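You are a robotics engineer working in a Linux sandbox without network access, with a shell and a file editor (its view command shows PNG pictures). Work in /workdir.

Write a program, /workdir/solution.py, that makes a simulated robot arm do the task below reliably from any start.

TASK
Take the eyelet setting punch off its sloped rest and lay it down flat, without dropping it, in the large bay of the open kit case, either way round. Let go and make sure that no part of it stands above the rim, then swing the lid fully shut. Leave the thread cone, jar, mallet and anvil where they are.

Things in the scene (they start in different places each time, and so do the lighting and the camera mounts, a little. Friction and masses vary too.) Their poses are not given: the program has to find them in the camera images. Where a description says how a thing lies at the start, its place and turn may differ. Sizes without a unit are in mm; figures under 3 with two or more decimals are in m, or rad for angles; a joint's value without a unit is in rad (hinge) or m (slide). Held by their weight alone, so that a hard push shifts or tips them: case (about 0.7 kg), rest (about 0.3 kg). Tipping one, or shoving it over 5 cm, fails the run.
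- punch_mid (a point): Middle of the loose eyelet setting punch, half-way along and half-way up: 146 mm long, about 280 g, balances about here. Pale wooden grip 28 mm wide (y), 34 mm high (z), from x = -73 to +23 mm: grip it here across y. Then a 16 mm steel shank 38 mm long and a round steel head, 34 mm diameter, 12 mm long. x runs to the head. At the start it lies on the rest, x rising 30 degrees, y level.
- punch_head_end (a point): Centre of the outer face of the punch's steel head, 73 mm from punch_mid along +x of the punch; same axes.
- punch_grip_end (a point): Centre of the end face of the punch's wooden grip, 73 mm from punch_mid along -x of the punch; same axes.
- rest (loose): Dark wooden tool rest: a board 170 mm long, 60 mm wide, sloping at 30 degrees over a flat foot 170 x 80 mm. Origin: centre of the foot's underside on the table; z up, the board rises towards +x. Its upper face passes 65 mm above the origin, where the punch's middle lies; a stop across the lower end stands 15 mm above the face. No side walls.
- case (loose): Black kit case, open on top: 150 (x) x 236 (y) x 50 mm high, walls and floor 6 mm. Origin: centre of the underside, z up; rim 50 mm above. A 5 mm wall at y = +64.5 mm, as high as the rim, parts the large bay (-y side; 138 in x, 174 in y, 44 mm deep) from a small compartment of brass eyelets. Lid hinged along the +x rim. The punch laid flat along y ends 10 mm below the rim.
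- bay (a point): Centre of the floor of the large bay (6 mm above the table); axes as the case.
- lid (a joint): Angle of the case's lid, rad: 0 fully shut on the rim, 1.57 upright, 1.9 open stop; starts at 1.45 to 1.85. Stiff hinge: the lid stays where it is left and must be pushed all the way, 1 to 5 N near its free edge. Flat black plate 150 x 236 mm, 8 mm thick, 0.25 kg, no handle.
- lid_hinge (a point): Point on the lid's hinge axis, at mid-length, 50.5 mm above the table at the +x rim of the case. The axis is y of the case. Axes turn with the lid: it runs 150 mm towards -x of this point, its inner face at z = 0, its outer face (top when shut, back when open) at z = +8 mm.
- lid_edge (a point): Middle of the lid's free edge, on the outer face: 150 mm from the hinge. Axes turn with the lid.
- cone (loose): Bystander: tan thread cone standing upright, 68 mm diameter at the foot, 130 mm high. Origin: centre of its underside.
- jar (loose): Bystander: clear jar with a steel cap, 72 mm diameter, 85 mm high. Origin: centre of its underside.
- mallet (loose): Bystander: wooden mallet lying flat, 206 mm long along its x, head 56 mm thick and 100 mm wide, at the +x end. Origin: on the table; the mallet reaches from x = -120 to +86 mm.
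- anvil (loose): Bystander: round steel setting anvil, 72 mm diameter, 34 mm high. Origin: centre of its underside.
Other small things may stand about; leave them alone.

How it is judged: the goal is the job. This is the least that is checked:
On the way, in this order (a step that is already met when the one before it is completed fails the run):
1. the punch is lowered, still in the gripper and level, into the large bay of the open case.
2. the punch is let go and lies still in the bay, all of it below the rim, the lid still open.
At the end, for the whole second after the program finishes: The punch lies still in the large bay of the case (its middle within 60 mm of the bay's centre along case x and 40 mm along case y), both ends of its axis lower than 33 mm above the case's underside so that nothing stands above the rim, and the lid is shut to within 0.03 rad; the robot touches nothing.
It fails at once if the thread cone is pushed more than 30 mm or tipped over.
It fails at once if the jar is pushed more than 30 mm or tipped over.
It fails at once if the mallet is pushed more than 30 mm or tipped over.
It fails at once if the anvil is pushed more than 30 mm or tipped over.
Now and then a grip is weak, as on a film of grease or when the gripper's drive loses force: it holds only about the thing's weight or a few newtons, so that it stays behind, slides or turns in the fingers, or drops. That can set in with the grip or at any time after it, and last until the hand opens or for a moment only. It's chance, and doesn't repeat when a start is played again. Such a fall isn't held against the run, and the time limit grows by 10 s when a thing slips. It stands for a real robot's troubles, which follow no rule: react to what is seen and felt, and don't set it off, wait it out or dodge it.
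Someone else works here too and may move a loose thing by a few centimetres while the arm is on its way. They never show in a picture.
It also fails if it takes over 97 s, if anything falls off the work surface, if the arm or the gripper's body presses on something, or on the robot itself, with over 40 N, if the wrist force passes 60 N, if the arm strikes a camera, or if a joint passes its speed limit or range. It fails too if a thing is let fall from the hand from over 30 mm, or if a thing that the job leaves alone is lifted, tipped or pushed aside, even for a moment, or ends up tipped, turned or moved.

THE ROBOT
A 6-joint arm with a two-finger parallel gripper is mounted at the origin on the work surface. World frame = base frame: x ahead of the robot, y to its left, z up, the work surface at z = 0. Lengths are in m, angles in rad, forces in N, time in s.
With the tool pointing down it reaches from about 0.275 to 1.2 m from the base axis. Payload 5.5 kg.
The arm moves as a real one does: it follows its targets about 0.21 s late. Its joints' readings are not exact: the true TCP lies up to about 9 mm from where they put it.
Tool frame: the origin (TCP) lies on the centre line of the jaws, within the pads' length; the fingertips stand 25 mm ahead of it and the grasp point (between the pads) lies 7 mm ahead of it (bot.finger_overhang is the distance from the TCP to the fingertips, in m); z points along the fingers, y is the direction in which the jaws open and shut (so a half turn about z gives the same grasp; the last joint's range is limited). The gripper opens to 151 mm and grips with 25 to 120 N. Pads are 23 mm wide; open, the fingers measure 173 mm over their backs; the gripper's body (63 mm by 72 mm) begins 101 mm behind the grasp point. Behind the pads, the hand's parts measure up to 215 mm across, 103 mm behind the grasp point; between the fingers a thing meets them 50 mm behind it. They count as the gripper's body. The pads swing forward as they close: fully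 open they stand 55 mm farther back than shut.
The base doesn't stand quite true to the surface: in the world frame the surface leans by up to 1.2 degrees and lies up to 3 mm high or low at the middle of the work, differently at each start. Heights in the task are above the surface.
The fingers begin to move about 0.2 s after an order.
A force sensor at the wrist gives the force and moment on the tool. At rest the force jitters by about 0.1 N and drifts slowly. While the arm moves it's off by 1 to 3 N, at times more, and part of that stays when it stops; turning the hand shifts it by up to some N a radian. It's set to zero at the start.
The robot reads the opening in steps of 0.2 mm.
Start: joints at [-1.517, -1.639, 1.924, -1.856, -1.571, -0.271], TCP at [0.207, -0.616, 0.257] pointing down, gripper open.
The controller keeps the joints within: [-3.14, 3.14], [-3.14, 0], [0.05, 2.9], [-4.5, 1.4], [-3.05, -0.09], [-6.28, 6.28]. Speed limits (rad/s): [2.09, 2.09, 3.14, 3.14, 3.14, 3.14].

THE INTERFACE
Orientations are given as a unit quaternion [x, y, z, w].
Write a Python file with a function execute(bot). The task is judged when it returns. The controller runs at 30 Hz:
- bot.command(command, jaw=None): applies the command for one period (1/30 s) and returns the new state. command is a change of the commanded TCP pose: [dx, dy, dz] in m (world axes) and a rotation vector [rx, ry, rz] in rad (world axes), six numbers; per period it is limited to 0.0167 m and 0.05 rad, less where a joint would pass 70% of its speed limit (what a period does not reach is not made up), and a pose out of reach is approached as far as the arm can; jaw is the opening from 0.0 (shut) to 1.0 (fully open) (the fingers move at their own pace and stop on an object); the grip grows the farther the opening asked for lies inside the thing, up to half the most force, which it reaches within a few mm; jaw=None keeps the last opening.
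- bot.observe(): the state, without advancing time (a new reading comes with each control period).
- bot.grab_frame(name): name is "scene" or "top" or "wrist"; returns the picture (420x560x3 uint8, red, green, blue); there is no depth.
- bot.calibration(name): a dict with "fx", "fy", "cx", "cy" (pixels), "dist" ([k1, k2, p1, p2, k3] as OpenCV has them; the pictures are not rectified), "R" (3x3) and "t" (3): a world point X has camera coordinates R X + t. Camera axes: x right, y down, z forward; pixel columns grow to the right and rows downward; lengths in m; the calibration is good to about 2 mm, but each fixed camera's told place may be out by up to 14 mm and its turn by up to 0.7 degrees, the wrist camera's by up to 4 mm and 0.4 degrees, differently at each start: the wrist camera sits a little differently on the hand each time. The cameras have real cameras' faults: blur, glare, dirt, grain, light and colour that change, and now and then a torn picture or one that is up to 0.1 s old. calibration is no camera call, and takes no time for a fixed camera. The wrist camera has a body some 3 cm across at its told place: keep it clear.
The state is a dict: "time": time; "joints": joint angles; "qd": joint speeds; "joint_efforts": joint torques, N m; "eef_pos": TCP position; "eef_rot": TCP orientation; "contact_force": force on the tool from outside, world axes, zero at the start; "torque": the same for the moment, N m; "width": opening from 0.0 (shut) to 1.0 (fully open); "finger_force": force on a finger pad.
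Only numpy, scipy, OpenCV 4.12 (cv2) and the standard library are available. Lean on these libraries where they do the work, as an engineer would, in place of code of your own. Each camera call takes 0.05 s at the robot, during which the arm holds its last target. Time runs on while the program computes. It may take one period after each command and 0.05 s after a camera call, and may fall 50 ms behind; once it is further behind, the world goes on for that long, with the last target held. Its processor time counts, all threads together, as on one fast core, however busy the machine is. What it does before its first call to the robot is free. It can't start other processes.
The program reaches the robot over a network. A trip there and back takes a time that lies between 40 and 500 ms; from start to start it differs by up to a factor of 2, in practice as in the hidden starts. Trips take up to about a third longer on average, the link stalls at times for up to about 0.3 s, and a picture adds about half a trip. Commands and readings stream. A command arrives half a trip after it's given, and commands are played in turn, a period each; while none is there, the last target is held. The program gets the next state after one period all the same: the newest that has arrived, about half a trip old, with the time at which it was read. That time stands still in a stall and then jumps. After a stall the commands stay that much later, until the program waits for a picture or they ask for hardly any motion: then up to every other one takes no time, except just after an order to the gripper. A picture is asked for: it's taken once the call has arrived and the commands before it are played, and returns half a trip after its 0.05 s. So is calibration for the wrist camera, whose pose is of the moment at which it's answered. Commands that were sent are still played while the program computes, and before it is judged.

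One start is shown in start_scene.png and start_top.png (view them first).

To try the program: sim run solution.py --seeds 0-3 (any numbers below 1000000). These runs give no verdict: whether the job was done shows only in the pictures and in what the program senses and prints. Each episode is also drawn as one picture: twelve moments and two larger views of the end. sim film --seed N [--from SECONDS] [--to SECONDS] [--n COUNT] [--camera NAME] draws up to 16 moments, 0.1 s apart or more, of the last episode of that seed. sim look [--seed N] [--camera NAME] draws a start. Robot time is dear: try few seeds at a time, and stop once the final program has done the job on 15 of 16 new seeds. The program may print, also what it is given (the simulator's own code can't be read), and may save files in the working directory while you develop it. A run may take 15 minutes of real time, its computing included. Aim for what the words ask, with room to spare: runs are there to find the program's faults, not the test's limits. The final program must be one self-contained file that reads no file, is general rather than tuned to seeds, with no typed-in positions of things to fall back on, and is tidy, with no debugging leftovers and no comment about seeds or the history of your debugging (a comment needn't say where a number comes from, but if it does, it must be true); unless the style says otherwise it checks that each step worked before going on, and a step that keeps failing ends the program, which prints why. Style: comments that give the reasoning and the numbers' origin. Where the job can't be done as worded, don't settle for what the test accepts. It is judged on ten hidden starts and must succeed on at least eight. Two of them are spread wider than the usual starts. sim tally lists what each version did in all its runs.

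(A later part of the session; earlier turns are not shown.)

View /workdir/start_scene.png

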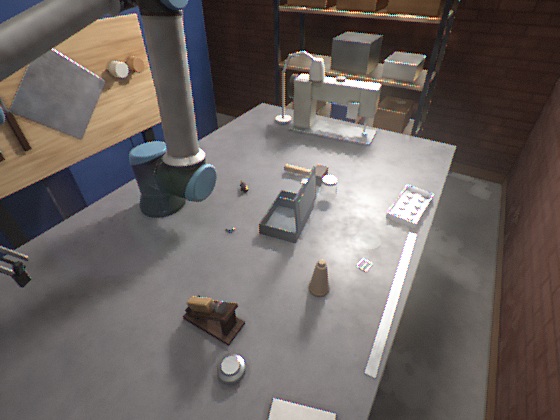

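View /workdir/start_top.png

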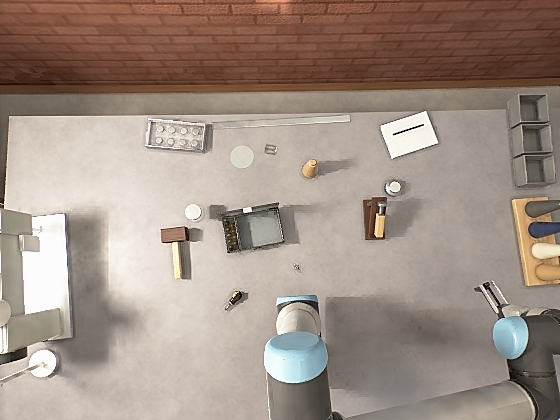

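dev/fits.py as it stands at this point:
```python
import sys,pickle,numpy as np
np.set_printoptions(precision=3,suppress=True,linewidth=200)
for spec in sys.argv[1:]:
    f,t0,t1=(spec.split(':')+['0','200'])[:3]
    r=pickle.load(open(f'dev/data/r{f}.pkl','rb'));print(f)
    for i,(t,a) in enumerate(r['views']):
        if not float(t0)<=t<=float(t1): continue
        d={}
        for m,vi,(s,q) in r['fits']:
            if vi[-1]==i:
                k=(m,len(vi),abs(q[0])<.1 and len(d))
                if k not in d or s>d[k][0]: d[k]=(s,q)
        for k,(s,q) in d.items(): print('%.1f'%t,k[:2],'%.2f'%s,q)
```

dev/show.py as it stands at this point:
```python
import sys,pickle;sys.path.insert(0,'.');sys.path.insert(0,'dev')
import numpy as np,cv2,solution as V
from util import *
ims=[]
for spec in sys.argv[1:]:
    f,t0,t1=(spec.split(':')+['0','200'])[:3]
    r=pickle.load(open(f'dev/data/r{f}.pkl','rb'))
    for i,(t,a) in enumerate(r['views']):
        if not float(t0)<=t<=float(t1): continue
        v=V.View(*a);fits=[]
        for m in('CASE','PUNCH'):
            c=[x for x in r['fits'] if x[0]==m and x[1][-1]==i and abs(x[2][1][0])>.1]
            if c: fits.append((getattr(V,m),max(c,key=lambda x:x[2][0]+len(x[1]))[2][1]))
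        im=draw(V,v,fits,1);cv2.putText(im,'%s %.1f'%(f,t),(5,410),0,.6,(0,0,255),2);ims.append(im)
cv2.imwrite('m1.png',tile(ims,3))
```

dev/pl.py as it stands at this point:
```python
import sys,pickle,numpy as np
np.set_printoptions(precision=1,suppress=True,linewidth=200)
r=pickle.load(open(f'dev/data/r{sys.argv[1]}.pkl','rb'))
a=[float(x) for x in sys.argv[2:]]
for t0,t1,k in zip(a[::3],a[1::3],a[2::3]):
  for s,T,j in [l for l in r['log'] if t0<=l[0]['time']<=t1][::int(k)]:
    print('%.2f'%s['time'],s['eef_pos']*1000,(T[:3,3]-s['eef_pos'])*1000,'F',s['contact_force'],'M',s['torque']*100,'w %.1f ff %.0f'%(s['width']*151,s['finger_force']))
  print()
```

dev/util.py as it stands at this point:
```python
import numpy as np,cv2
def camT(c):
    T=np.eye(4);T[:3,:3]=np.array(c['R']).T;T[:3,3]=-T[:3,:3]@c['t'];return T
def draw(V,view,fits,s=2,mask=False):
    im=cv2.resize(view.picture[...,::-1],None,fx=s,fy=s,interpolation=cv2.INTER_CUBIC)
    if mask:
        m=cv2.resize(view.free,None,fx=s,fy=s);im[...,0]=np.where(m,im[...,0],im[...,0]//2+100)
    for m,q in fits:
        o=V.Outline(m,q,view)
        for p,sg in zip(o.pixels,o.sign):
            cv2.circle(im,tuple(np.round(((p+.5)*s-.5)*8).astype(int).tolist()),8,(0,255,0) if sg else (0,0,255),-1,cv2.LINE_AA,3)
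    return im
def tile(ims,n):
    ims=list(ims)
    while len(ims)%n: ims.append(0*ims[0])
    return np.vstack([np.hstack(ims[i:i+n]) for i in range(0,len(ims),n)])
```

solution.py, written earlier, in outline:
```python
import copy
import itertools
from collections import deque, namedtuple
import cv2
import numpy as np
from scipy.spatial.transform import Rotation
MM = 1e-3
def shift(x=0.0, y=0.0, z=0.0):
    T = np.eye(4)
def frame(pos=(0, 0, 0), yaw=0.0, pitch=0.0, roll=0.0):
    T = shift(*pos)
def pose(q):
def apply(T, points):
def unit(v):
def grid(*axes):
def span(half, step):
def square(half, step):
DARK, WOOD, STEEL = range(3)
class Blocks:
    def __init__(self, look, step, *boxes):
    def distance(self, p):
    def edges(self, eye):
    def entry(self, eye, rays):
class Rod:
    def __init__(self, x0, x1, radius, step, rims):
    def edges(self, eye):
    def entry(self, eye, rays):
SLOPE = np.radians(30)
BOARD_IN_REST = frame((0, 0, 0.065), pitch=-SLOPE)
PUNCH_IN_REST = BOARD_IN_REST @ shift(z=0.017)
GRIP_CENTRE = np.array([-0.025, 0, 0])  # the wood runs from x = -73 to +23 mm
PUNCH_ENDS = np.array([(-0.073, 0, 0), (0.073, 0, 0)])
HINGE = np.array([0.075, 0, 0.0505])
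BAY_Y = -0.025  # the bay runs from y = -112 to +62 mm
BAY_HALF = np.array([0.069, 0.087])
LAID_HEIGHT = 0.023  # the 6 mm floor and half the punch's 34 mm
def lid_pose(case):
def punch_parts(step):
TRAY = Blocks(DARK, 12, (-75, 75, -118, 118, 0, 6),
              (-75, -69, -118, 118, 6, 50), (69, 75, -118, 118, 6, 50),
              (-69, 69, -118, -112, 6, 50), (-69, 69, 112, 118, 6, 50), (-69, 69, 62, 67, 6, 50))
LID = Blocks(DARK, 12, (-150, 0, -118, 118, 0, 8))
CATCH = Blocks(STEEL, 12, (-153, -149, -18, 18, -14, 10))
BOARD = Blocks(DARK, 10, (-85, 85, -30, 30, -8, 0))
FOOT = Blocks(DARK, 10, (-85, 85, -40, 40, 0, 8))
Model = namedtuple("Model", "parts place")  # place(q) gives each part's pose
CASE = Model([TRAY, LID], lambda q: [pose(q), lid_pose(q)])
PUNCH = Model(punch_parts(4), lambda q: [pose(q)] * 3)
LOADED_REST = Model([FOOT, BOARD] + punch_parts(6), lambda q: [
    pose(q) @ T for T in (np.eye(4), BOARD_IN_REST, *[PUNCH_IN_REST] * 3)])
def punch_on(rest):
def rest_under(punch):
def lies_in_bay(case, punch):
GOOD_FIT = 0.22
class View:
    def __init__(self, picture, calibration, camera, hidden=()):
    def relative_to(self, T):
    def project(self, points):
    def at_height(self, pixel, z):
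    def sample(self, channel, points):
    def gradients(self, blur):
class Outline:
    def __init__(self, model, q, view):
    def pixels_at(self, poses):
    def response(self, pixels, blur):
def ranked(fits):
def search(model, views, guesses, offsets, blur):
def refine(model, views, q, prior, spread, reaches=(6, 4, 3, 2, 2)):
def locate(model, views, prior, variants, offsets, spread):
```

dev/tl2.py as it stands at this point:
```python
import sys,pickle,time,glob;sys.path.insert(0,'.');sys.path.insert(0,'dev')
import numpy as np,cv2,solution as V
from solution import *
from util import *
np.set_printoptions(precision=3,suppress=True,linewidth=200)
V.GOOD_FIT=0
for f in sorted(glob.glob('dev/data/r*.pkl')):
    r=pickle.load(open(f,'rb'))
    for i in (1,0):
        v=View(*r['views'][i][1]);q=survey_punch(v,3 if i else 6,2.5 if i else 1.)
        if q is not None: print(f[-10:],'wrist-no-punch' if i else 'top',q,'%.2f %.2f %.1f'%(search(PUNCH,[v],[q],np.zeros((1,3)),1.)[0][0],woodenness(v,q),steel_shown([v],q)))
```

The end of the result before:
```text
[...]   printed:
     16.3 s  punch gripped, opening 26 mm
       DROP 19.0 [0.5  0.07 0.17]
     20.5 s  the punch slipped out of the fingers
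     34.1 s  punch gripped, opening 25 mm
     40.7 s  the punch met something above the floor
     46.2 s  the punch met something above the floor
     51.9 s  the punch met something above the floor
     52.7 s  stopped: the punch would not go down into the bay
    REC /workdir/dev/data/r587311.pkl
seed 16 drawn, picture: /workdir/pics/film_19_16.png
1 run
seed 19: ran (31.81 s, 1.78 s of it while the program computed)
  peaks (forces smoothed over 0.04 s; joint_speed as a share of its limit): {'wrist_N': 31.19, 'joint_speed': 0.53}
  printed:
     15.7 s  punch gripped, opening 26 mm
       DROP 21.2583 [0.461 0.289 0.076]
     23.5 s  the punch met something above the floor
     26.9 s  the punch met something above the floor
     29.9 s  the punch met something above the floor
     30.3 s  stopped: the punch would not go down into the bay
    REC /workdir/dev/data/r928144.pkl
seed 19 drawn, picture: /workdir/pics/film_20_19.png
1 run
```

```bash
cd /workdir; python3 dev/fits.py 846843:15:40 587311:24:50 928144:15:40; python3 dev/show.py 846843:30:40 587311:26:42 928144:18:32; python3 dev/pl.py 846843 35.5 38.5 4;python3 dev/pl.py 928144 21 23.5 3; python3 dev/pl.py 587311 33.5 35.5 5 39.4 40.7 3; sim film --seed 18 --from 36 --to 38.3 --n 8
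```

View /workdir/m1.png

View /workdir/pics/film_18_18.png

```text
846843
20.0 ('CASE', 1) 0.24 [ 0.526  0.202  0.002 -0.306  0.     0.     1.744]
20.0 ('PUNCH', 1) 0.15 [-0.001  0.    -0.015 -0.004 -0.021  0.   ]
20.0 ('PUNCH', 1) 0.41 [-0.003  0.    -0.022 -0.003 -0.474  0.   ]
20.0 ('PUNCH', 1) 0.44 [-0.003  0.001 -0.033  0.    -0.059  0.   ]
20.0 ('PUNCH', 1) 0.41 [-0.003  0.001 -0.021 -0.003 -0.481  0.   ]
20.0 ('PUNCH', 1) 0.44 [-0.003  0.001 -0.033  0.    -0.061  0.   ]
21.6 ('CASE', 1) 0.31 [ 0.513  0.207  0.002 -0.3    0.     0.     1.743]
21.6 ('PUNCH', 1) 0.46 [-0.002  0.    -0.033 -0.001 -0.059  0.   ]
21.6 ('PUNCH', 1) 0.46 [-0.002  0.    -0.034 -0.002 -0.064  0.   ]
21.6 ('PUNCH', 1) 0.44 [-0.002  0.001 -0.035  0.    -0.115  0.   ]
21.6 ('PUNCH', 1) 0.43 [-0.002  0.    -0.023 -0.001 -0.47   0.   ]
21.6 ('PUNCH', 1) 0.44 [-0.003  0.    -0.022 -0.002 -0.484  0.   ]
22.8 ('CASE', 1) 0.31 [ 0.513  0.207  0.002 -0.301  0.     0.     1.743]
22.8 ('PUNCH', 1) 0.47 [-0.002  0.    -0.033 -0.    -0.059  0.   ]
22.8 ('PUNCH', 1) 0.47 [-0.002  0.    -0.034  0.001 -0.062  0.   ]
22.8 ('PUNCH', 1) 0.47 [-0.002  0.    -0.034  0.001 -0.063  0.   ]
22.8 ('PUNCH', 1) 0.44 [-0.003  0.    -0.022  0.001 -0.48   0.   ]
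22.8 ('PUNCH', 1) 0.44 [-0.003  0.    -0.022  0.001 -0.49   0.   ]
24.9 ('PUNCH', 1) 0.47 [-0.003  0.    -0.033 -0.002 -0.059  0.   ]
24.9 ('PUNCH', 1) 0.48 [-0.003  0.    -0.033 -0.003 -0.059  0.   ]
24.9 ('PUNCH', 1) 0.44 [-0.003  0.    -0.023 -0.003 -0.461  0.   ]
24.9 ('PUNCH', 1) 0.44 [-0.003  0.    -0.021 -0.003 -0.482  0.   ]
24.9 ('PUNCH', 1) 0.47 [-0.003  0.    -0.034 -0.002 -0.071  0.   ]
34.4 ('CASE', 1) 0.31 [ 0.525  0.21   0.002 -0.35   0.     0.     1.758]
34.4 ('PUNCH', 1) 0.58 [ 0.49   0.189  0.028  1.271 -0.029 -0.   ]
587311
24.2 ('CASE', 1) 0.42 [ 0.579  0.209  0.005 -0.148  0.     0.     1.517]
24.2 ('PUNCH', 1) 0.57 [ 0.539  0.202  0.026  1.546 -0.015  0.   ]
27.8 ('PUNCH', 2) 0.51 [0.538 0.202 0.036 1.56  0.125 0.031]
30.5 ('PUNCH', 1) 0.49 [0.536 0.2   0.033 1.551 0.115 0.031]
30.5 ('PUNCH', 3) 0.48 [0.537 0.201 0.032 1.56  0.114 0.029]
36.9 ('CASE', 1) 0.28 [ 0.574  0.209  0.005 -0.095  0.     0.     1.513]
36.9 ('PUNCH', 1) 0.33 [ 0.051 -0.001 -0.014  0.007 -0.     0.   ]
36.9 ('PUNCH', 1) 0.24 [ 0.046  0.001 -0.036  0.003  0.498  0.   ]
36.9 ('PUNCH', 1) 0.14 [ 0.041  0.002 -0.025  0.001  0.532  0.   ]
36.9 ('PUNCH', 1) 0.25 [ 0.055  0.001 -0.034 -0.001 -1.04   0.   ]
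36.9 ('PUNCH', 1) 0.25 [ 0.053  0.    -0.033 -0.    -0.84   0.   ]
39.1 ('PUNCH', 1) 0.33 [ 0.051 -0.001 -0.014  0.009 -0.     0.   ]
39.1 ('PUNCH', 1) 0.29 [ 0.049  0.001 -0.035  0.002 -1.168  0.   ]
39.1 ('PUNCH', 1) 0.28 [ 0.045  0.    -0.026  0.002 -1.189  0.   ]
39.1 ('PUNCH', 1) 0.27 [ 0.048  0.001 -0.035  0.007  0.424  0.   ]
39.1 ('PUNCH', 1) 0.31 [ 0.056  0.001 -0.025 -0.002 -0.918  0.   ]
42.5 ('CASE', 1) 0.27 [ 0.571  0.209  0.005 -0.076  0.     0.     1.519]
42.5 ('PUNCH', 1) 0.32 [ 0.049 -0.002 -0.014  0.014 -0.     0.   ]
42.5 ('PUNCH', 1) 0.25 [ 0.051  0.    -0.034  0.003 -1.123  0.   ]
42.5 ('PUNCH', 1) 0.19 [ 0.048 -0.    -0.034  0.002 -0.941  0.   ]
42.5 ('PUNCH', 1) 0.24 [ 0.042 -0.002 -0.015 -0.003 -0.958  0.   ]
42.5 ('PUNCH', 1) 0.34 [ 0.051 -0.001 -0.022 -0.001 -0.565  0.   ]
44.6 ('PUNCH', 1) 0.32 [ 0.048 -0.002 -0.014  0.011 -0.     0.   ]
44.6 ('PUNCH', 1) 0.16 [ 0.053  0.    -0.035 -0.001 -0.932  0.   ]
44.6 ('PUNCH', 1) 0.24 [ 0.046  0.    -0.036  0.003 -1.241  0.   ]
44.6 ('PUNCH', 1) 0.28 [ 0.055 -0.    -0.025 -0.002 -0.922  0.   ]
44.6 ('PUNCH', 1) 0.27 [ 0.052 -0.002 -0.014 -0.002 -0.74   0.   ]
48.0 ('CASE', 1) 0.27 [ 0.571  0.209  0.005 -0.077  0.     0.     1.52 ]
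48.0 ('PUNCH', 1) 0.32 [ 0.049 -0.002 -0.014  0.015 -0.     0.   ]
48.0 ('PUNCH', 1) 0.24 [ 0.042 -0.002 -0.015 -0.005 -0.925  0.   ]
48.0 ('PUNCH', 1) 0.24 [ 0.051  0.    -0.034  0.003 -1.143  0.   ]
48.0 ('PUNCH', 1) 0.35 [ 0.051 -0.001 -0.022 -0.001 -0.551  0.   ]
48.0 ('PUNCH', 1) 0.20 [ 0.049 -0.    -0.034  0.001 -0.916  0.   ]
928144
19.9 ('CASE', 1) 0.39 [ 0.49   0.306 -0.    -0.327  0.     0.     1.621]
19.9 ('PUNCH', 1) 0.44 [ 0.    -0.002 -0.014  0.008 -0.     0.   ]
19.9 ('PUNCH', 1) 0.44 [ 0.001 -0.002 -0.012  0.005 -0.063  0.   ]
19.9 ('PUNCH', 1) 0.45 [-0.    -0.002 -0.01   0.005 -0.008  0.   ]
19.9 ('PUNCH', 1) 0.44 [ 0.001 -0.002 -0.013  0.006  0.053  0.   ]
19.9 ('PUNCH', 1) 0.42 [ 0.004 -0.002 -0.018  0.011  0.098  0.   ]
21.9 ('PUNCH', 1) 0.13 [ 0.002 -0.003 -0.014  0.023  0.025  0.   ]
21.9 ('PUNCH', 1) 0.43 [ 0.006 -0.006 -0.013 -0.008 -0.747  0.   ]
21.9 ('PUNCH', 1) 0.36 [-0.002 -0.006 -0.014 -0.005 -0.978  0.   ]
21.9 ('PUNCH', 1) 0.42 [ 0.008 -0.006 -0.019 -0.006 -0.692  0.   ]
21.9 ('PUNCH', 1) 0.42 [ 0.007 -0.005 -0.025  0.004 -0.519  0.   ]
25.2 ('CASE', 1) 0.38 [ 0.487  0.306 -0.    -0.329  0.     0.     1.607]
25.2 ('PUNCH', 1) 0.39 [ 0.007 -0.003 -0.013 -0.025 -0.747  0.   ]
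25.2 ('PUNCH', 1) 0.37 [ 0.006 -0.002 -0.012 -0.004 -0.748  0.   ]
25.2 ('PUNCH', 1) 0.31 [-0.015 -0.002 -0.017  0.008 -1.241  0.   ]
25.2 ('PUNCH', 1) 0.33 [-0.002 -0.002 -0.013 -0.    -0.977  0.   ]
25.2 ('PUNCH', 1) 0.35 [ 0.004 -0.002 -0.02   0.004 -0.844  0.   ]
28.0 ('CASE', 1) 0.40 [ 0.487  0.306 -0.    -0.33   0.     0.     1.606]
28.0 ('PUNCH', 1) 0.38 [ 0.008 -0.004 -0.013 -0.033 -0.747  0.   ]
28.0 ('PUNCH', 1) 0.30 [-0.012 -0.002 -0.019  0.007 -1.211  0.   ]
28.0 ('PUNCH', 1) 0.30 [-0.013 -0.002 -0.025  0.007 -1.239  0.   ]
28.0 ('PUNCH', 1) 0.37 [ 0.007 -0.002 -0.022  0.001 -0.805  0.   ]
28.0 ('PUNCH', 1) 0.31 [-0.012 -0.002 -0.013  0.007 -1.204  0.   ]
35.50 [647.3 164.8 287.4] [ 14.5  -4.7 -30.3] F [ 2.5 -1.3 -1.1] M [  0.2 -21.1   4.7] w 0.0 ff 0
35.64 [657.7 161.4 279. ] [  4.2  -1.3 -35.2] F [ 2.2 -0.3 -0.1] M [  1.9 -13.9   6.3] w -0.0 ff 0
35.79 [661.  160.4 269.3] [  0.8  -0.3 -38.8] F [ 1.8 -0.7  0.4] M [ 4.9 -6.   5.7] w 0.0 ff 0
35.92 [661.7 160.2 258.1] [  0.1  -0.1 -41. ] F [ 2.1 -0.8  0. ] M [ 5.5 -3.1  6.2] w 0.0 ff 0
36.06 [661.9 160.1 244.4] [ -0.1  -0.  -36.6] F [ 1.8 -0.4  0.4] M [ 6.1 -2.5  5.5] w 0.0 ff 0
36.19 [661.9 160.1 231.2] [ -2.3   0.8 -24.2] F [1.8 0.  0.1] M [ 5.8 -2.6  5.7] w 0.0 ff 0
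36.33 [661.9 160.1 218.4] [-11.    4.  -12.1] F [ 1.1  0.5 -0.1] M [ 5.9 -3.3  4.6] w 0.0 ff 0
36.47 [661.3 160.3 210.3] [-19.2   7.   -4.8] F [ 1.9 -0.1 -0.4] M [  3.2 -10.8   4.7] w 0.0 ff 0
36.58 [658.2 161.4 207.9] [-24.7   9.1  -3.2] F [ 2.2 -0.2  0. ] M [ 3.5 -8.8  4.5] w 0.0 ff 0
36.73 [650.8 164.1 206.5] [-26.1   9.5  -2.6] F [ 1.7 -0.1  0. ] M [ 5.7 -4.9  4.8] w -0.0 ff 0
36.85 [643.1 166.9 205.6] [-27.1   9.9  -2.5] F [ 1.8 -0.7 -0.2] M [ 6.4 -1.8  6.7] w 0.0 ff 0
36.96 [636.9 169.3 205.5] [-29.7  10.7  -3.1] F [ 5.2 -1.2  3.2] M [ -35.9 -109.1   11.4] w 0.0 ff 2
37.11 [627.3 172.8 204.6] [-28.8  10.4  -3.5] F [ 5.  -1.5  3.5] M [ -32.5 -100.7    9.7] w 0.0 ff 1
37.27 [617.  176.6 203.7] [-27.    9.7  -4.5] F [ 5.  -1.5  3. ] M [-31.  -99.2  10.3] w 0.0 ff 1
37.37 [610.5 179.  203.1] [-28.9  10.4  -6.5] F [ 4.  -1.2  3. ] M [-30.9 -97.7   9.4] w 0.0 ff 1
37.52 [600.2 182.7 201.6] [-26.8   9.6  -8.3] F [ 4.8 -1.4  3. ] M [-29.6 -95.8   9.3] w 0.0 ff 1
37.65 [592.1 185.7 199.8] [-26.7   9.6 -10.5] F [ 4.1 -1.1  2.1] M [-27.7 -91.6   7.7] w 0.0 ff 1
37.79 [583.2 189.  197.2] [-25.4   9.1 -12.5] F [ 4.3 -1.5  3. ] M [-28.9 -95.    9.5] w 0.0 ff 1
37.89 [577.  191.2 194.8] [-26.5   9.5 -15.3] F [ 3.7 -0.9  2.5] M [-28.7 -94.4   8.2] w 0.0 ff 1
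38.05 [567.5 194.7 190.3] [-23.8   8.5 -16.7] F [ 4.4 -0.7  3.1] M [-27.2 -93.4   8. ] w 0.0 ff 1

21.01 [460.6 288.7  88.8] [  0.2   0.  -17.5] F [ 0.1 -0.2 -3.2] M [11.7 -4.9 -0.1] w 26.2 ff 60
21.10 [460.7 288.7  84.3] [  0.2   0.  -17.4] F [ 0.5 -0.2 -2.8] M [11.2 -4.6 -0.7] w 26.2 ff 60
21.21 [460.7 288.7  78.9] [  0.2   0.  -12.1] F [ 0.1  0.4 -3.1] M [10.4 -3.9 -0.1] w 26.2 ff 60
21.31 [460.7 288.7  73.9] [ 0.2  0.  -7.2] F [ 0.3 -0.2 -3.4] M [10.8 -3.   0.1] w 26.2 ff 60
21.40 [460.6 288.7  70.1] [ 0.3  0.1 -3.3] F [ 0.2 -0.5 -3.2] M [11.2 -4.  -0.6] w 26.2 ff 60
21.49 [460.5 288.7  68. ] [ 0.3  0.1 -1.3] F [ 0.2 -0.2 -3.5] M [12.4 -4.1 -1.1] w 26.2 ff 60
21.60 [460.6 288.7  67. ] [ 0.3  0.1 -0.3] F [-0.  -0.2 -3.1] M [13.5  0.4 -1.6] w 26.8 ff 40
22.02 [460.9 288.8  66.7] [-0.1  0.1 -0.2] F [ 0.2 -0.3 -0.3] M [ 6.1  1.1 -0.5] w 34.1 ff 0
22.12 [460.9 288.8  66.7] [-0.5  1.  -1.4] F [ 0.3 -0.3 -0.3] M [ 7.4 -0.5 -0.7] w 34.1 ff 0
22.23 [460.8 288.8  66.7] [-0.8  1.7 -2.6] F [ 0.  -1.5 -0.3] M [-9.8  2.5 -0.1] w 34.1 ff 0
22.32 [460.4 288.6  66. ] [-0.8  2.7 -3.1] F [-0.2 -1.6  0. ] M [-6.1  2.9 -1. ] w 34.1 ff 0
22.42 [460.8 289.2  65.9] [-1.4  2.4 -3.5] F [-6.3  1.2 28. ] M [ 48.2 300.6 -19.1] w 23.4 ff 59
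22.52 [461.2 290.5  65.4] [-1.6  0.4 -2.1] F [-0.3  5.7 28.2] M [163.7  74.3 -10.8] w 23.4 ff 60
22.62 [461.4 291.6  64.4] [-1.5 -1.5 -0.3] F [ 1.8 12.2 29.2] M [221.7  45.6 -23.2] w 23.4 ff 61
22.73 [461.6 292.4  64.2] [-1.4 -3.   0.8] F [-0.5  7.2 29.5] M [ 11.6 139.8 -44.2] w 23.4 ff 61
22.82 [461.3 291.8  64.4] [-1.  -3.   1.2] F [ 0.3  2.8 22.8] M [-53.   58.4  -8.5] w 23.4 ff 60
22.92 [461.2 290.7  64.7] [-0.8 -1.9  0.9] F [ 0.7 -2.2 19.9] M [-200.3   26.7   18.6] w 23.4 ff 60
23.02 [461.  289.4  65.2] [-0.7 -0.5  0.4] F [-0.5 -7.3 20.2] M [-381.5   80.9   18.4] w 23.4 ff 60
23.12 [460.8 288.6  65.6] [-0.5  0.2 -0. ] F [ 0.6 -5.2 12.3] M [-254.8   27.7   20.6] w 23.1 ff 60
23.23 [460.8 288.5  65.9] [-0.4  0.3 -0.3] F [-0.  -3.5  8.8] M [-188.5   41.9    6.6] w 23.1 ff 61
23.32 [460.8 288.5  65.9] [-0.4  0.3 -0.4] F [-0.4 -3.4  8.7] M [-199.7   54.9    6. ] w 23.1 ff 61
23.43 [460.8 288.6  66. ] [-0.4  0.3 -0.4] F [-0.6 -3.3  8.8] M [-202.4   70.1    3.5] w 23.1 ff 61

33.52 [536.2 153.   52.5] [ 0.  -0.1 -0.6] F [-0.6 -0.3  0.2] M [41.8  1.4  1.5] w 39.1 ff 0
33.67 [536.2 153.   52. ] [ 0.  -0.  -0.2] F [-0.6 -0.3  0.4] M [41.1  1.9  1.6] w 39.1 ff 0
33.82 [536.2 153.   51.9] [ 0. -0. -0.] F [-0.7 -0.3  0.4] M [41.9  2.7  2.7] w 39.1 ff 0
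34.02 [536.9 153.   52.4] [-0.7 -0.  -0.6] F [-0.9 -0.2  8.3] M [ 9.8 -4.2  3.8] w 25.1 ff 61
34.19 [536.9 153.   52.4] [-0.7  0.2  1.4] F [-1.  -0.2  8. ] M [14.6  4.1  3.6] w 25.1 ff 61
34.35 [536.9 153.   52.4] [-0.7  1.7 14. ] F [-1.1 -0.1  8.1] M [14.2  4.8  3.9] w 25.1 ff 61
34.49 [536.4 153.1  52.7] [-0.1  3.  26.5] F [-0.6 -0.5 -2.8] M [47.6 -1.6  1.5] w 24.9 ff 61
34.68 [535.9 154.   60.9] [ 0.4  2.4 22.8] F [-1.  -1.3 -2.9] M [0.8 6.3 2. ] w 24.9 ff 61
34.86 [536.1 155.3  73.2] [ 0.2  1.  27.9] F [-1.4 -1.1 -2.2] M [0.7 7.9 1.5] w 24.9 ff 61
34.90 [536.2 155.6  75.5] [ 0.1  0.4 59. ] F [-1.2 -0.8 -1.9] M [2.7 6.7 1.5] w 24.9 ff 61
35.17 [536.1 156.3  89.6] [-0.2 -4.7 71.3] F [-0.6  0.3 -2. ] M [42.6 -1.6  1.6] w 24.9 ff 61
35.34 [535.8 156.3 101.5] [ -0.5 -11.6  59.6] F [-1.1 -0.6 -4.1] M [45.9  3.6  2.3] w 24.9 ff 61

39.40 [545.4 135.4  71.6] [ 0.1  0.1 -8.4] F [-0.8  0.2 -2.8] M [-6.1  0.6  1.1] w 24.9 ff 61
39.51 [545.5 135.4  71.4] [  0.1   0.2 -12.3] F [-0.9  0.2 -2.4] M [-5.3  2.   2. ] w 24.9 ff 61
39.58 [545.5 135.4  70.4] [ -0.    0.2 -15.3] F [-0.8  0.1 -2.3] M [-5.8  1.1  1.1] w 24.9 ff 61
39.69 [545.4 135.5  67.7] [ -0.    0.2 -15.8] F [-0.6  0.  -2.5] M [-5.2  2.1  1.9] w 24.9 ff 61
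39.81 [545.4 135.5  63.8] [  0.    0.1 -12. ] F [-0.8  0.1 -2.8] M [-4.8  1.1  0.5] w 24.9 ff 61
39.89 [545.3 135.5  60.7] [ 0.1  0.1 -8.9] F [-0.6 -0.2 -2.9] M [-5.4  0.1  1.1] w 24.9 ff 61
39.90 [545.3 135.5  60.4] [ 0.1  0.1 -8.6] F [-0.5  0.1 -2.9] M [-6.4 -1.1  0.3] w 24.9 ff 61
40.10 [546.1 135.7  54.6] [-0.5  0.   0.2] F [-7.1  2.7 28.8] M [ 31.8 296.4 -16. ] w 24.9 ff 65
40.17 [546.9 135.7  54.3] [-1.4  0.   0.5] F [-6.6  3.7 32.8] M [ 60.5 281.  -13.7] w 24.9 ff 65
40.29 [547.4 135.7  54.1] [-1.9 -0.   0.7] F [-7.5  4.4 35.7] M [ 87.1 300.4 -12.4] w 24.9 ff 66
40.41 [547.4 135.7  54.3] [-1.8  0.   0.5] F [-1.2  1.3 20.3] M [-7.2 35.8  1.1] w 24.9 ff 64
40.50 [546.9 135.5  54.7] [-1.3  0.2  0. ] F [ 1.5 -0.2  6.3] M [-32.3 -80.9   7.5] w 24.9 ff 62
40.60 [546.2 135.6  54.9] [-0.7  0.1 -0.1] F [ 0.8 -0.1  2.9] M [-27.  -54.2   4.4] w 24.9 ff 62
40.67 [546.  135.6  54.9] [-0.5  0.1  0.5] F [0.8 0.  2.2] M [-24.4 -46.1   3.1] w 24.9 ff 62

picture: /workdir/pics/part_0_18.png
```

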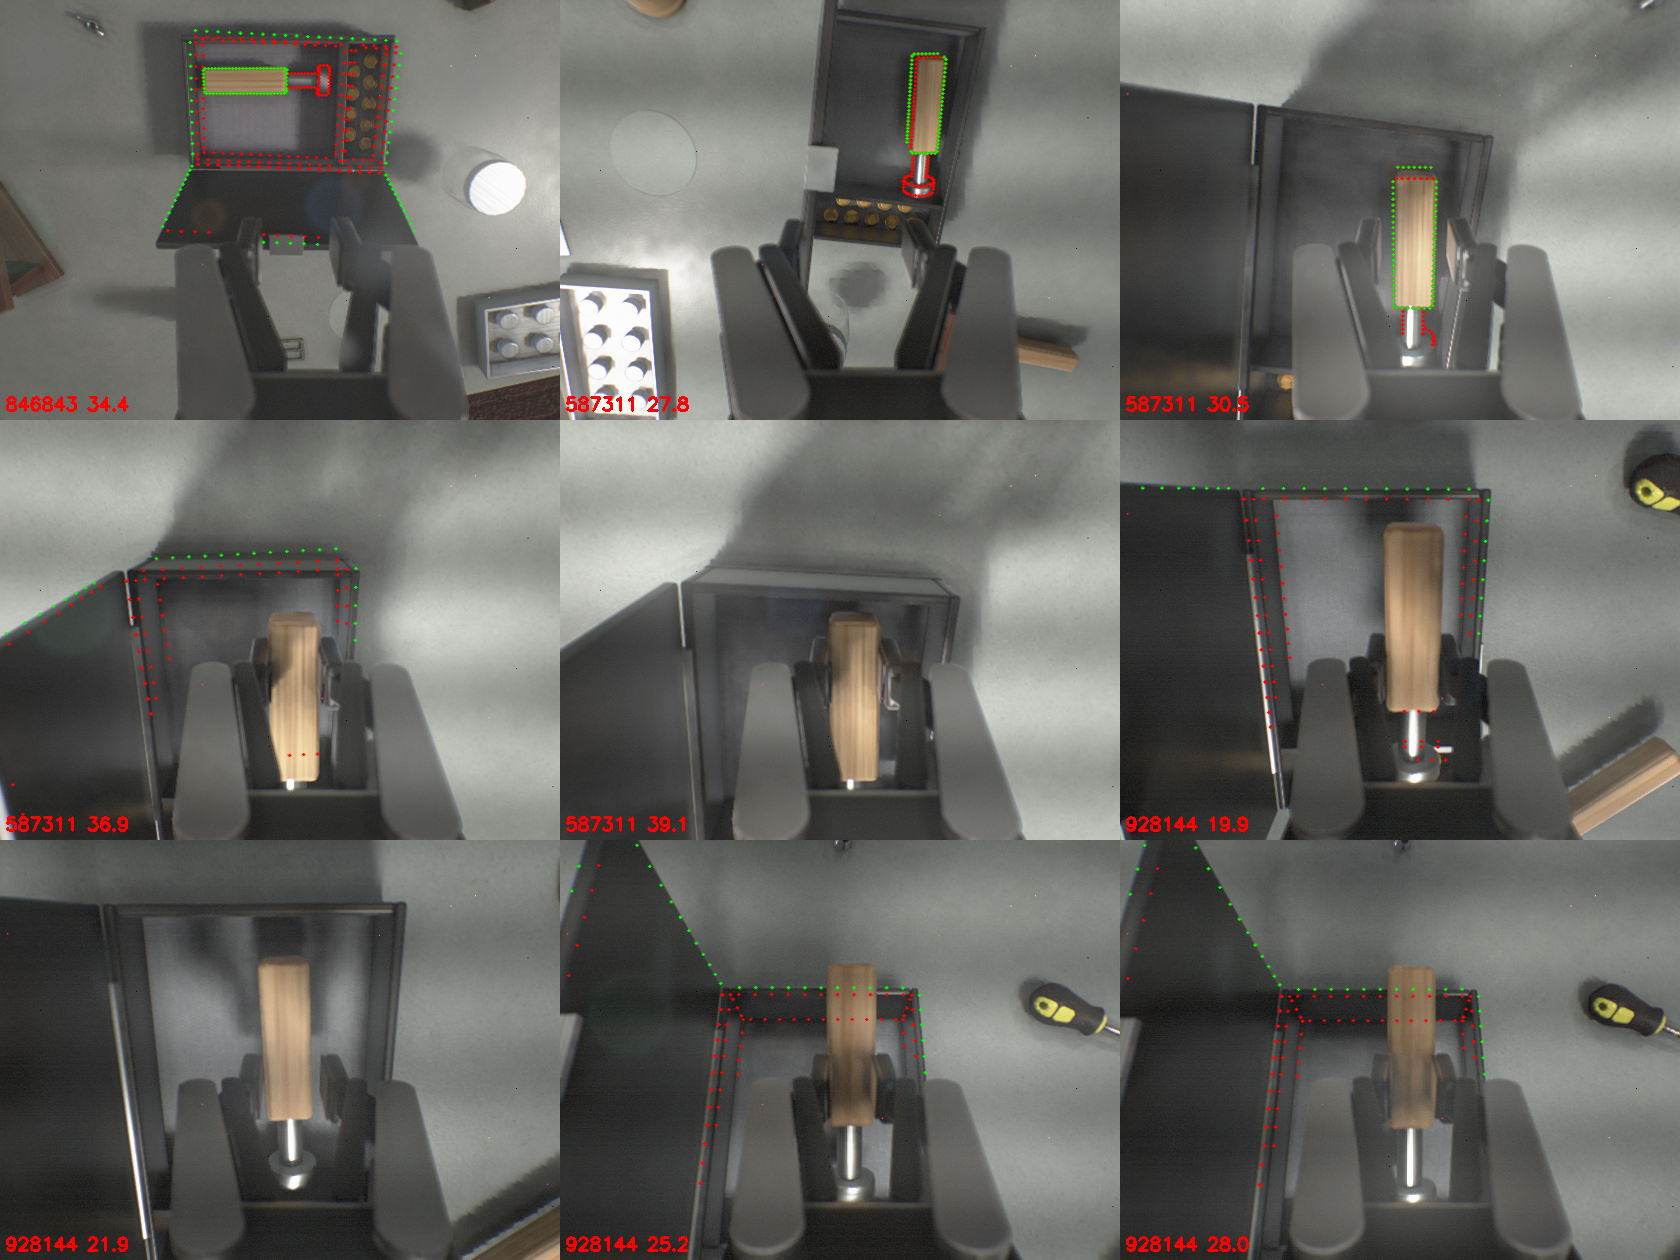

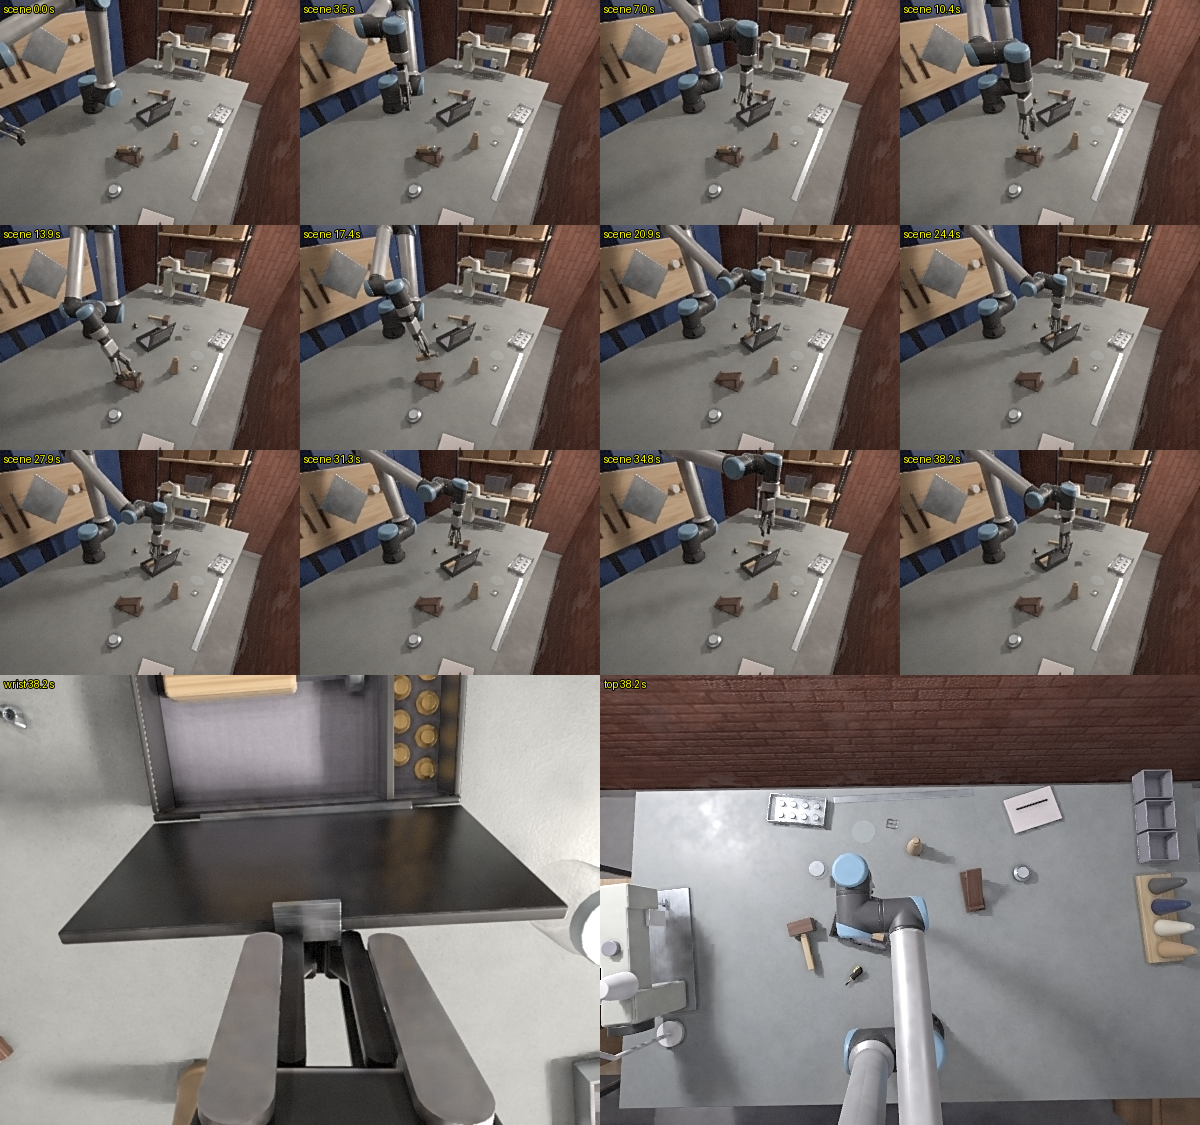

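View /workdir/pics/part_0_18.png

```bash
cd /workdir; cat > dev/tc.py <<'E'
import sys,pickle,time,glob;sys.path.insert(0,'.');sys.path.insert(0,'dev')
import numpy as np,cv2,solution as V
from solution import *
from util import *
np.set_printoptions(precision=3,suppress=True,linewidth=220)
def locate2(model, views, prior, variants, offsets, spread, n=5):
    fits=[]
    zs=span(.008,.004) if spread[2]>.003 else [0]
    for _,q in search(model, views, prior + variants, offsets, 2.5)[:n]:
        q=search(model,views,q+angles(span(.03,.03),[0],[0],span(.04,.04) if spread[6]>.03 else [0]),grid(span(.012,.002),span(.012,.002),zs),1.2)[0][1]
        fits.append(refine(model,views,q,prior,spread,(3,2,2)))
    return ranked(fits)[0]
ims=[]
for f in sorted(glob.glob('dev/data/r*.pkl')):
    r=pickle.load(open(f,'rb'));last=None
    for i,(t,a) in enumerate(r['views']):
        c=[x[2] for x in r['fits'] if x[0]=='CASE' and x[1][-1]==i]
        if not c or i==0: continue
        s,q=max(c,key=lambda x:x[0])
        if q[6]<.5 or s<.22: continue
        v=View(*a);over=a[2][2,3]>.5;t0=time.process_time()
        if over: s2,q2=locate2(CASE,[v],q,angles(span(.18,.06),[0],[0],np.linspace(1.45,1.85,5)-q[6]),square(.07,.005),(.05,.05,.01,.2,0,0,1.));last=q2
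        else: s2,q2=locate2(CASE,[v],last,angles(span(.18,.06),[0],[0],[0]),square(.07,.005),(.05,.05,.002,.2,0,0,.02))
        d=(q2-q)[[0,1,2,3,6]]*1000
        print(f[-10:],'%5.1f'%t,'over ' if over else 'hover','%.2fs %.2f -> %.2f'%(time.process_time()-t0,s,s2),q2[[0,1,2,3,6]],d.round())
        if ('846843' in f or '587311' in f) and len(ims)<9: ims.append(draw(V,v,[(CASE,q2)],1))
cv2.imwrite('m1.png',tile(ims,3))
E
OMP_NUM_THREADS=1 python3 dev/tc.py
```

View /workdir/m1.png

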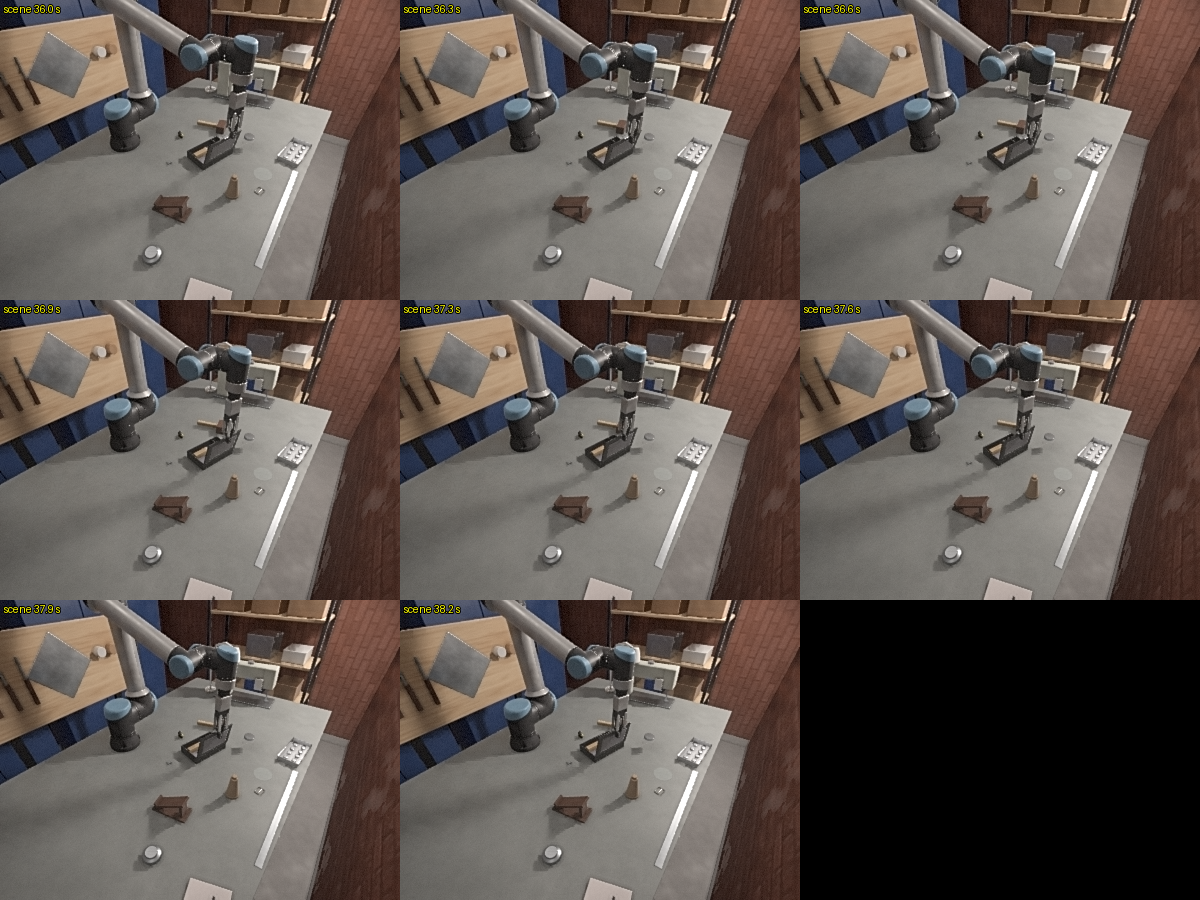

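```text
126786.pkl   5.3 over  1.10s 0.53 -> 0.48 [ 0.48  -0.2    0.002 -0.107  1.46 ] [  1.  -0.   4.  -2. -15.]
126786.pkl  20.5 hover 0.16s 0.43 -> 0.49 [ 0.481 -0.205  0.002 -0.112  1.46 ] [  1.   0.   4.   1. -14.]
126786.pkl  22.0 hover 0.15s 0.49 -> 0.48 [ 0.48  -0.204  0.003 -0.103  1.456] [  1.  -0.   4.  -0. -31.]
126786.pkl  26.7 over  0.81s 0.50 -> 0.50 [ 0.479 -0.199 -0.001 -0.106  1.475] [ 0.  0.  0. -1.  0.]
186330.pkl   4.8 over  0.83s 0.39 -> 0.47 [ 0.463 -0.263  0.005 -0.336  1.679] [  2.  -2.   6.   7. -25.]
186330.pkl  37.8 hover 0.17s 0.31 -> 0.37 [ 0.466 -0.263  0.005 -0.318  1.677] [ -0.   3.   5. -20. -27.]
186330.pkl  39.4 hover 0.16s 0.43 -> 0.46 [ 0.465 -0.263  0.005 -0.331  1.679] [  7.  -2.   6.  -6. -25.]
288016.pkl   4.5 over  0.77s 0.50 -> 0.53 [ 0.536 -0.269  0.006 -0.346  1.766] [  2.  -0.   6.   2. -30.]
288016.pkl  18.2 hover 0.12s 0.39 -> 0.46 [ 0.533 -0.267  0.006 -0.351  1.764] [ -2.   1.   6.  -3. -33.]
288016.pkl  19.9 hover 0.12s 0.45 -> 0.51 [ 0.532 -0.267  0.006 -0.35   1.766] [ -2.   1.   5.  -1. -30.]
294104.pkl   5.6 over  0.62s 0.49 -> 0.47 [ 0.414  0.213  0.005 -0.235  1.457] [  1.  -0.   4.  -2. -18.]
294104.pkl  21.7 hover 0.13s 0.29 -> 0.30 [ 0.414  0.212  0.005 -0.235  1.458] [ 1. -0.  5. -4. -6.]
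294104.pkl  23.5 hover 0.13s 0.46 -> 0.45 [ 0.415  0.211  0.004 -0.236  1.459] [  1.  -0.   6.  -1. -13.]
420974.pkl   4.7 over  0.67s 0.55 -> 0.55 [ 0.462 -0.243  0.006 -0.255  1.705] [-0.  1.  5. -3. 24.]
420974.pkl  19.8 hover 0.18s 0.48 -> 0.53 [ 0.463 -0.239  0.007 -0.252  1.701] [-0.  0.  4. -0. 31.]
420974.pkl  21.6 hover 0.19s 0.53 -> 0.52 [ 0.462 -0.239  0.006 -0.252  1.704] [-0. -0.  1.  1. 34.]
535068.pkl   4.8 over  0.72s 0.46 -> 0.46 [ 0.456  0.132 -0.     0.248  1.709] [ 0.  0. -0. -0. -2.]
535068.pkl  38.2 hover 0.12s 0.41 -> 0.41 [ 0.458  0.133 -0.     0.24   1.71 ] [-0.  0.  0. -2. -0.]
535068.pkl  48.5 over  0.63s 0.45 -> 0.45 [ 0.456  0.133 -0.001  0.246  1.706] [ 0.  0. -1. -1. -0.]
587311.pkl   5.4 over  0.59s 0.42 -> 0.44 [ 0.563  0.211  0.005 -0.119  1.516] [ 1.  0.  0. -1. -5.]
587311.pkl  24.2 over  0.61s 0.42 -> 0.41 [ 0.579  0.209  0.005 -0.147  1.515] [ 0. -0.  0.  1. -2.]
587311.pkl  36.9 hover 0.11s 0.28 -> 0.30 [ 0.573  0.209  0.005 -0.102  1.515] [-0.  0.  0. -7.  1.]
587311.pkl  42.5 hover 0.12s 0.27 -> 0.29 [ 0.573  0.209  0.005 -0.101  1.516] [  1.  -0.   0. -25.  -4.]
587311.pkl  48.0 hover 0.12s 0.27 -> 0.28 [ 0.567  0.206  0.005 -0.037  1.513] [-4. -3.  0. 40. -7.]
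646081.pkl   5.3 over  0.68s 0.38 -> 0.46 [0.447 0.353 0.003 0.185 1.46 ] [-1. -0.  1.  0.  8.]
646081.pkl  19.9 hover 0.13s 0.34 -> 0.34 [0.428 0.338 0.003 0.183 1.456] [ 0. -0.  1. -1.  0.]
646081.pkl  21.5 hover 0.15s 0.35 -> 0.36 [0.429 0.338 0.003 0.182 1.461] [-0.  0.  0.  4.  4.]
846843.pkl   5.4 over  0.68s 0.38 -> 0.41 [ 0.495  0.187  0.008 -0.314  1.771] [-1.  2.  7. -7. 27.]
846843.pkl  20.0 hover 0.13s 0.24 -> 0.31 [ 0.525  0.207  0.008 -0.319  1.771] [ -1.   5.   7. -13.  26.]
846843.pkl  21.6 hover 0.12s 0.31 -> 0.41 [ 0.522  0.205  0.009 -0.312  1.769] [  9.  -3.   7. -13.  26.]
846843.pkl  22.8 hover 0.13s 0.31 -> 0.36 [ 0.52   0.205  0.008 -0.31   1.77 ] [ 6. -2.  6. -9. 27.]
846843.pkl  34.4 over  0.81s 0.31 -> 0.39 [ 0.525  0.204  0.011 -0.315  1.8  ] [-0. -6. 10. 35. 42.]
847175.pkl   4.8 over  0.67s 0.52 -> 0.53 [ 0.362 -0.279  0.006 -0.341  1.711] [-0.  1.  5. -5. 26.]
847175.pkl  19.5 hover 0.13s 0.37 -> 0.48 [ 0.354 -0.278  0.006 -0.334  1.714] [-1.  1.  5. -3. 33.]
847175.pkl  21.2 hover 0.12s 0.53 -> 0.50 [ 0.354 -0.278  0.005 -0.335  1.711] [-0.  0.  2.  1. 29.]
928144.pkl   5.4 over  0.69s 0.43 -> 0.45 [ 0.487  0.308  0.009 -0.326  1.585] [  2.   3.  10.  -4. -35.]
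928144.pkl  19.9 hover 0.12s 0.39 -> 0.45 [ 0.489  0.306  0.009 -0.336  1.585] [ -1.   0.  10.  -9. -35.]
928144.pkl  25.2 hover 0.12s 0.38 -> 0.33 [ 0.488  0.311  0.009 -0.333  1.579] [  1.   5.   9.  -4. -28.]
928144.pkl  28.0 hover 0.12s 0.40 -> 0.33 [ 0.488  0.311  0.009 -0.333  1.579] [  1.   5.  10.  -4. -27.]
```

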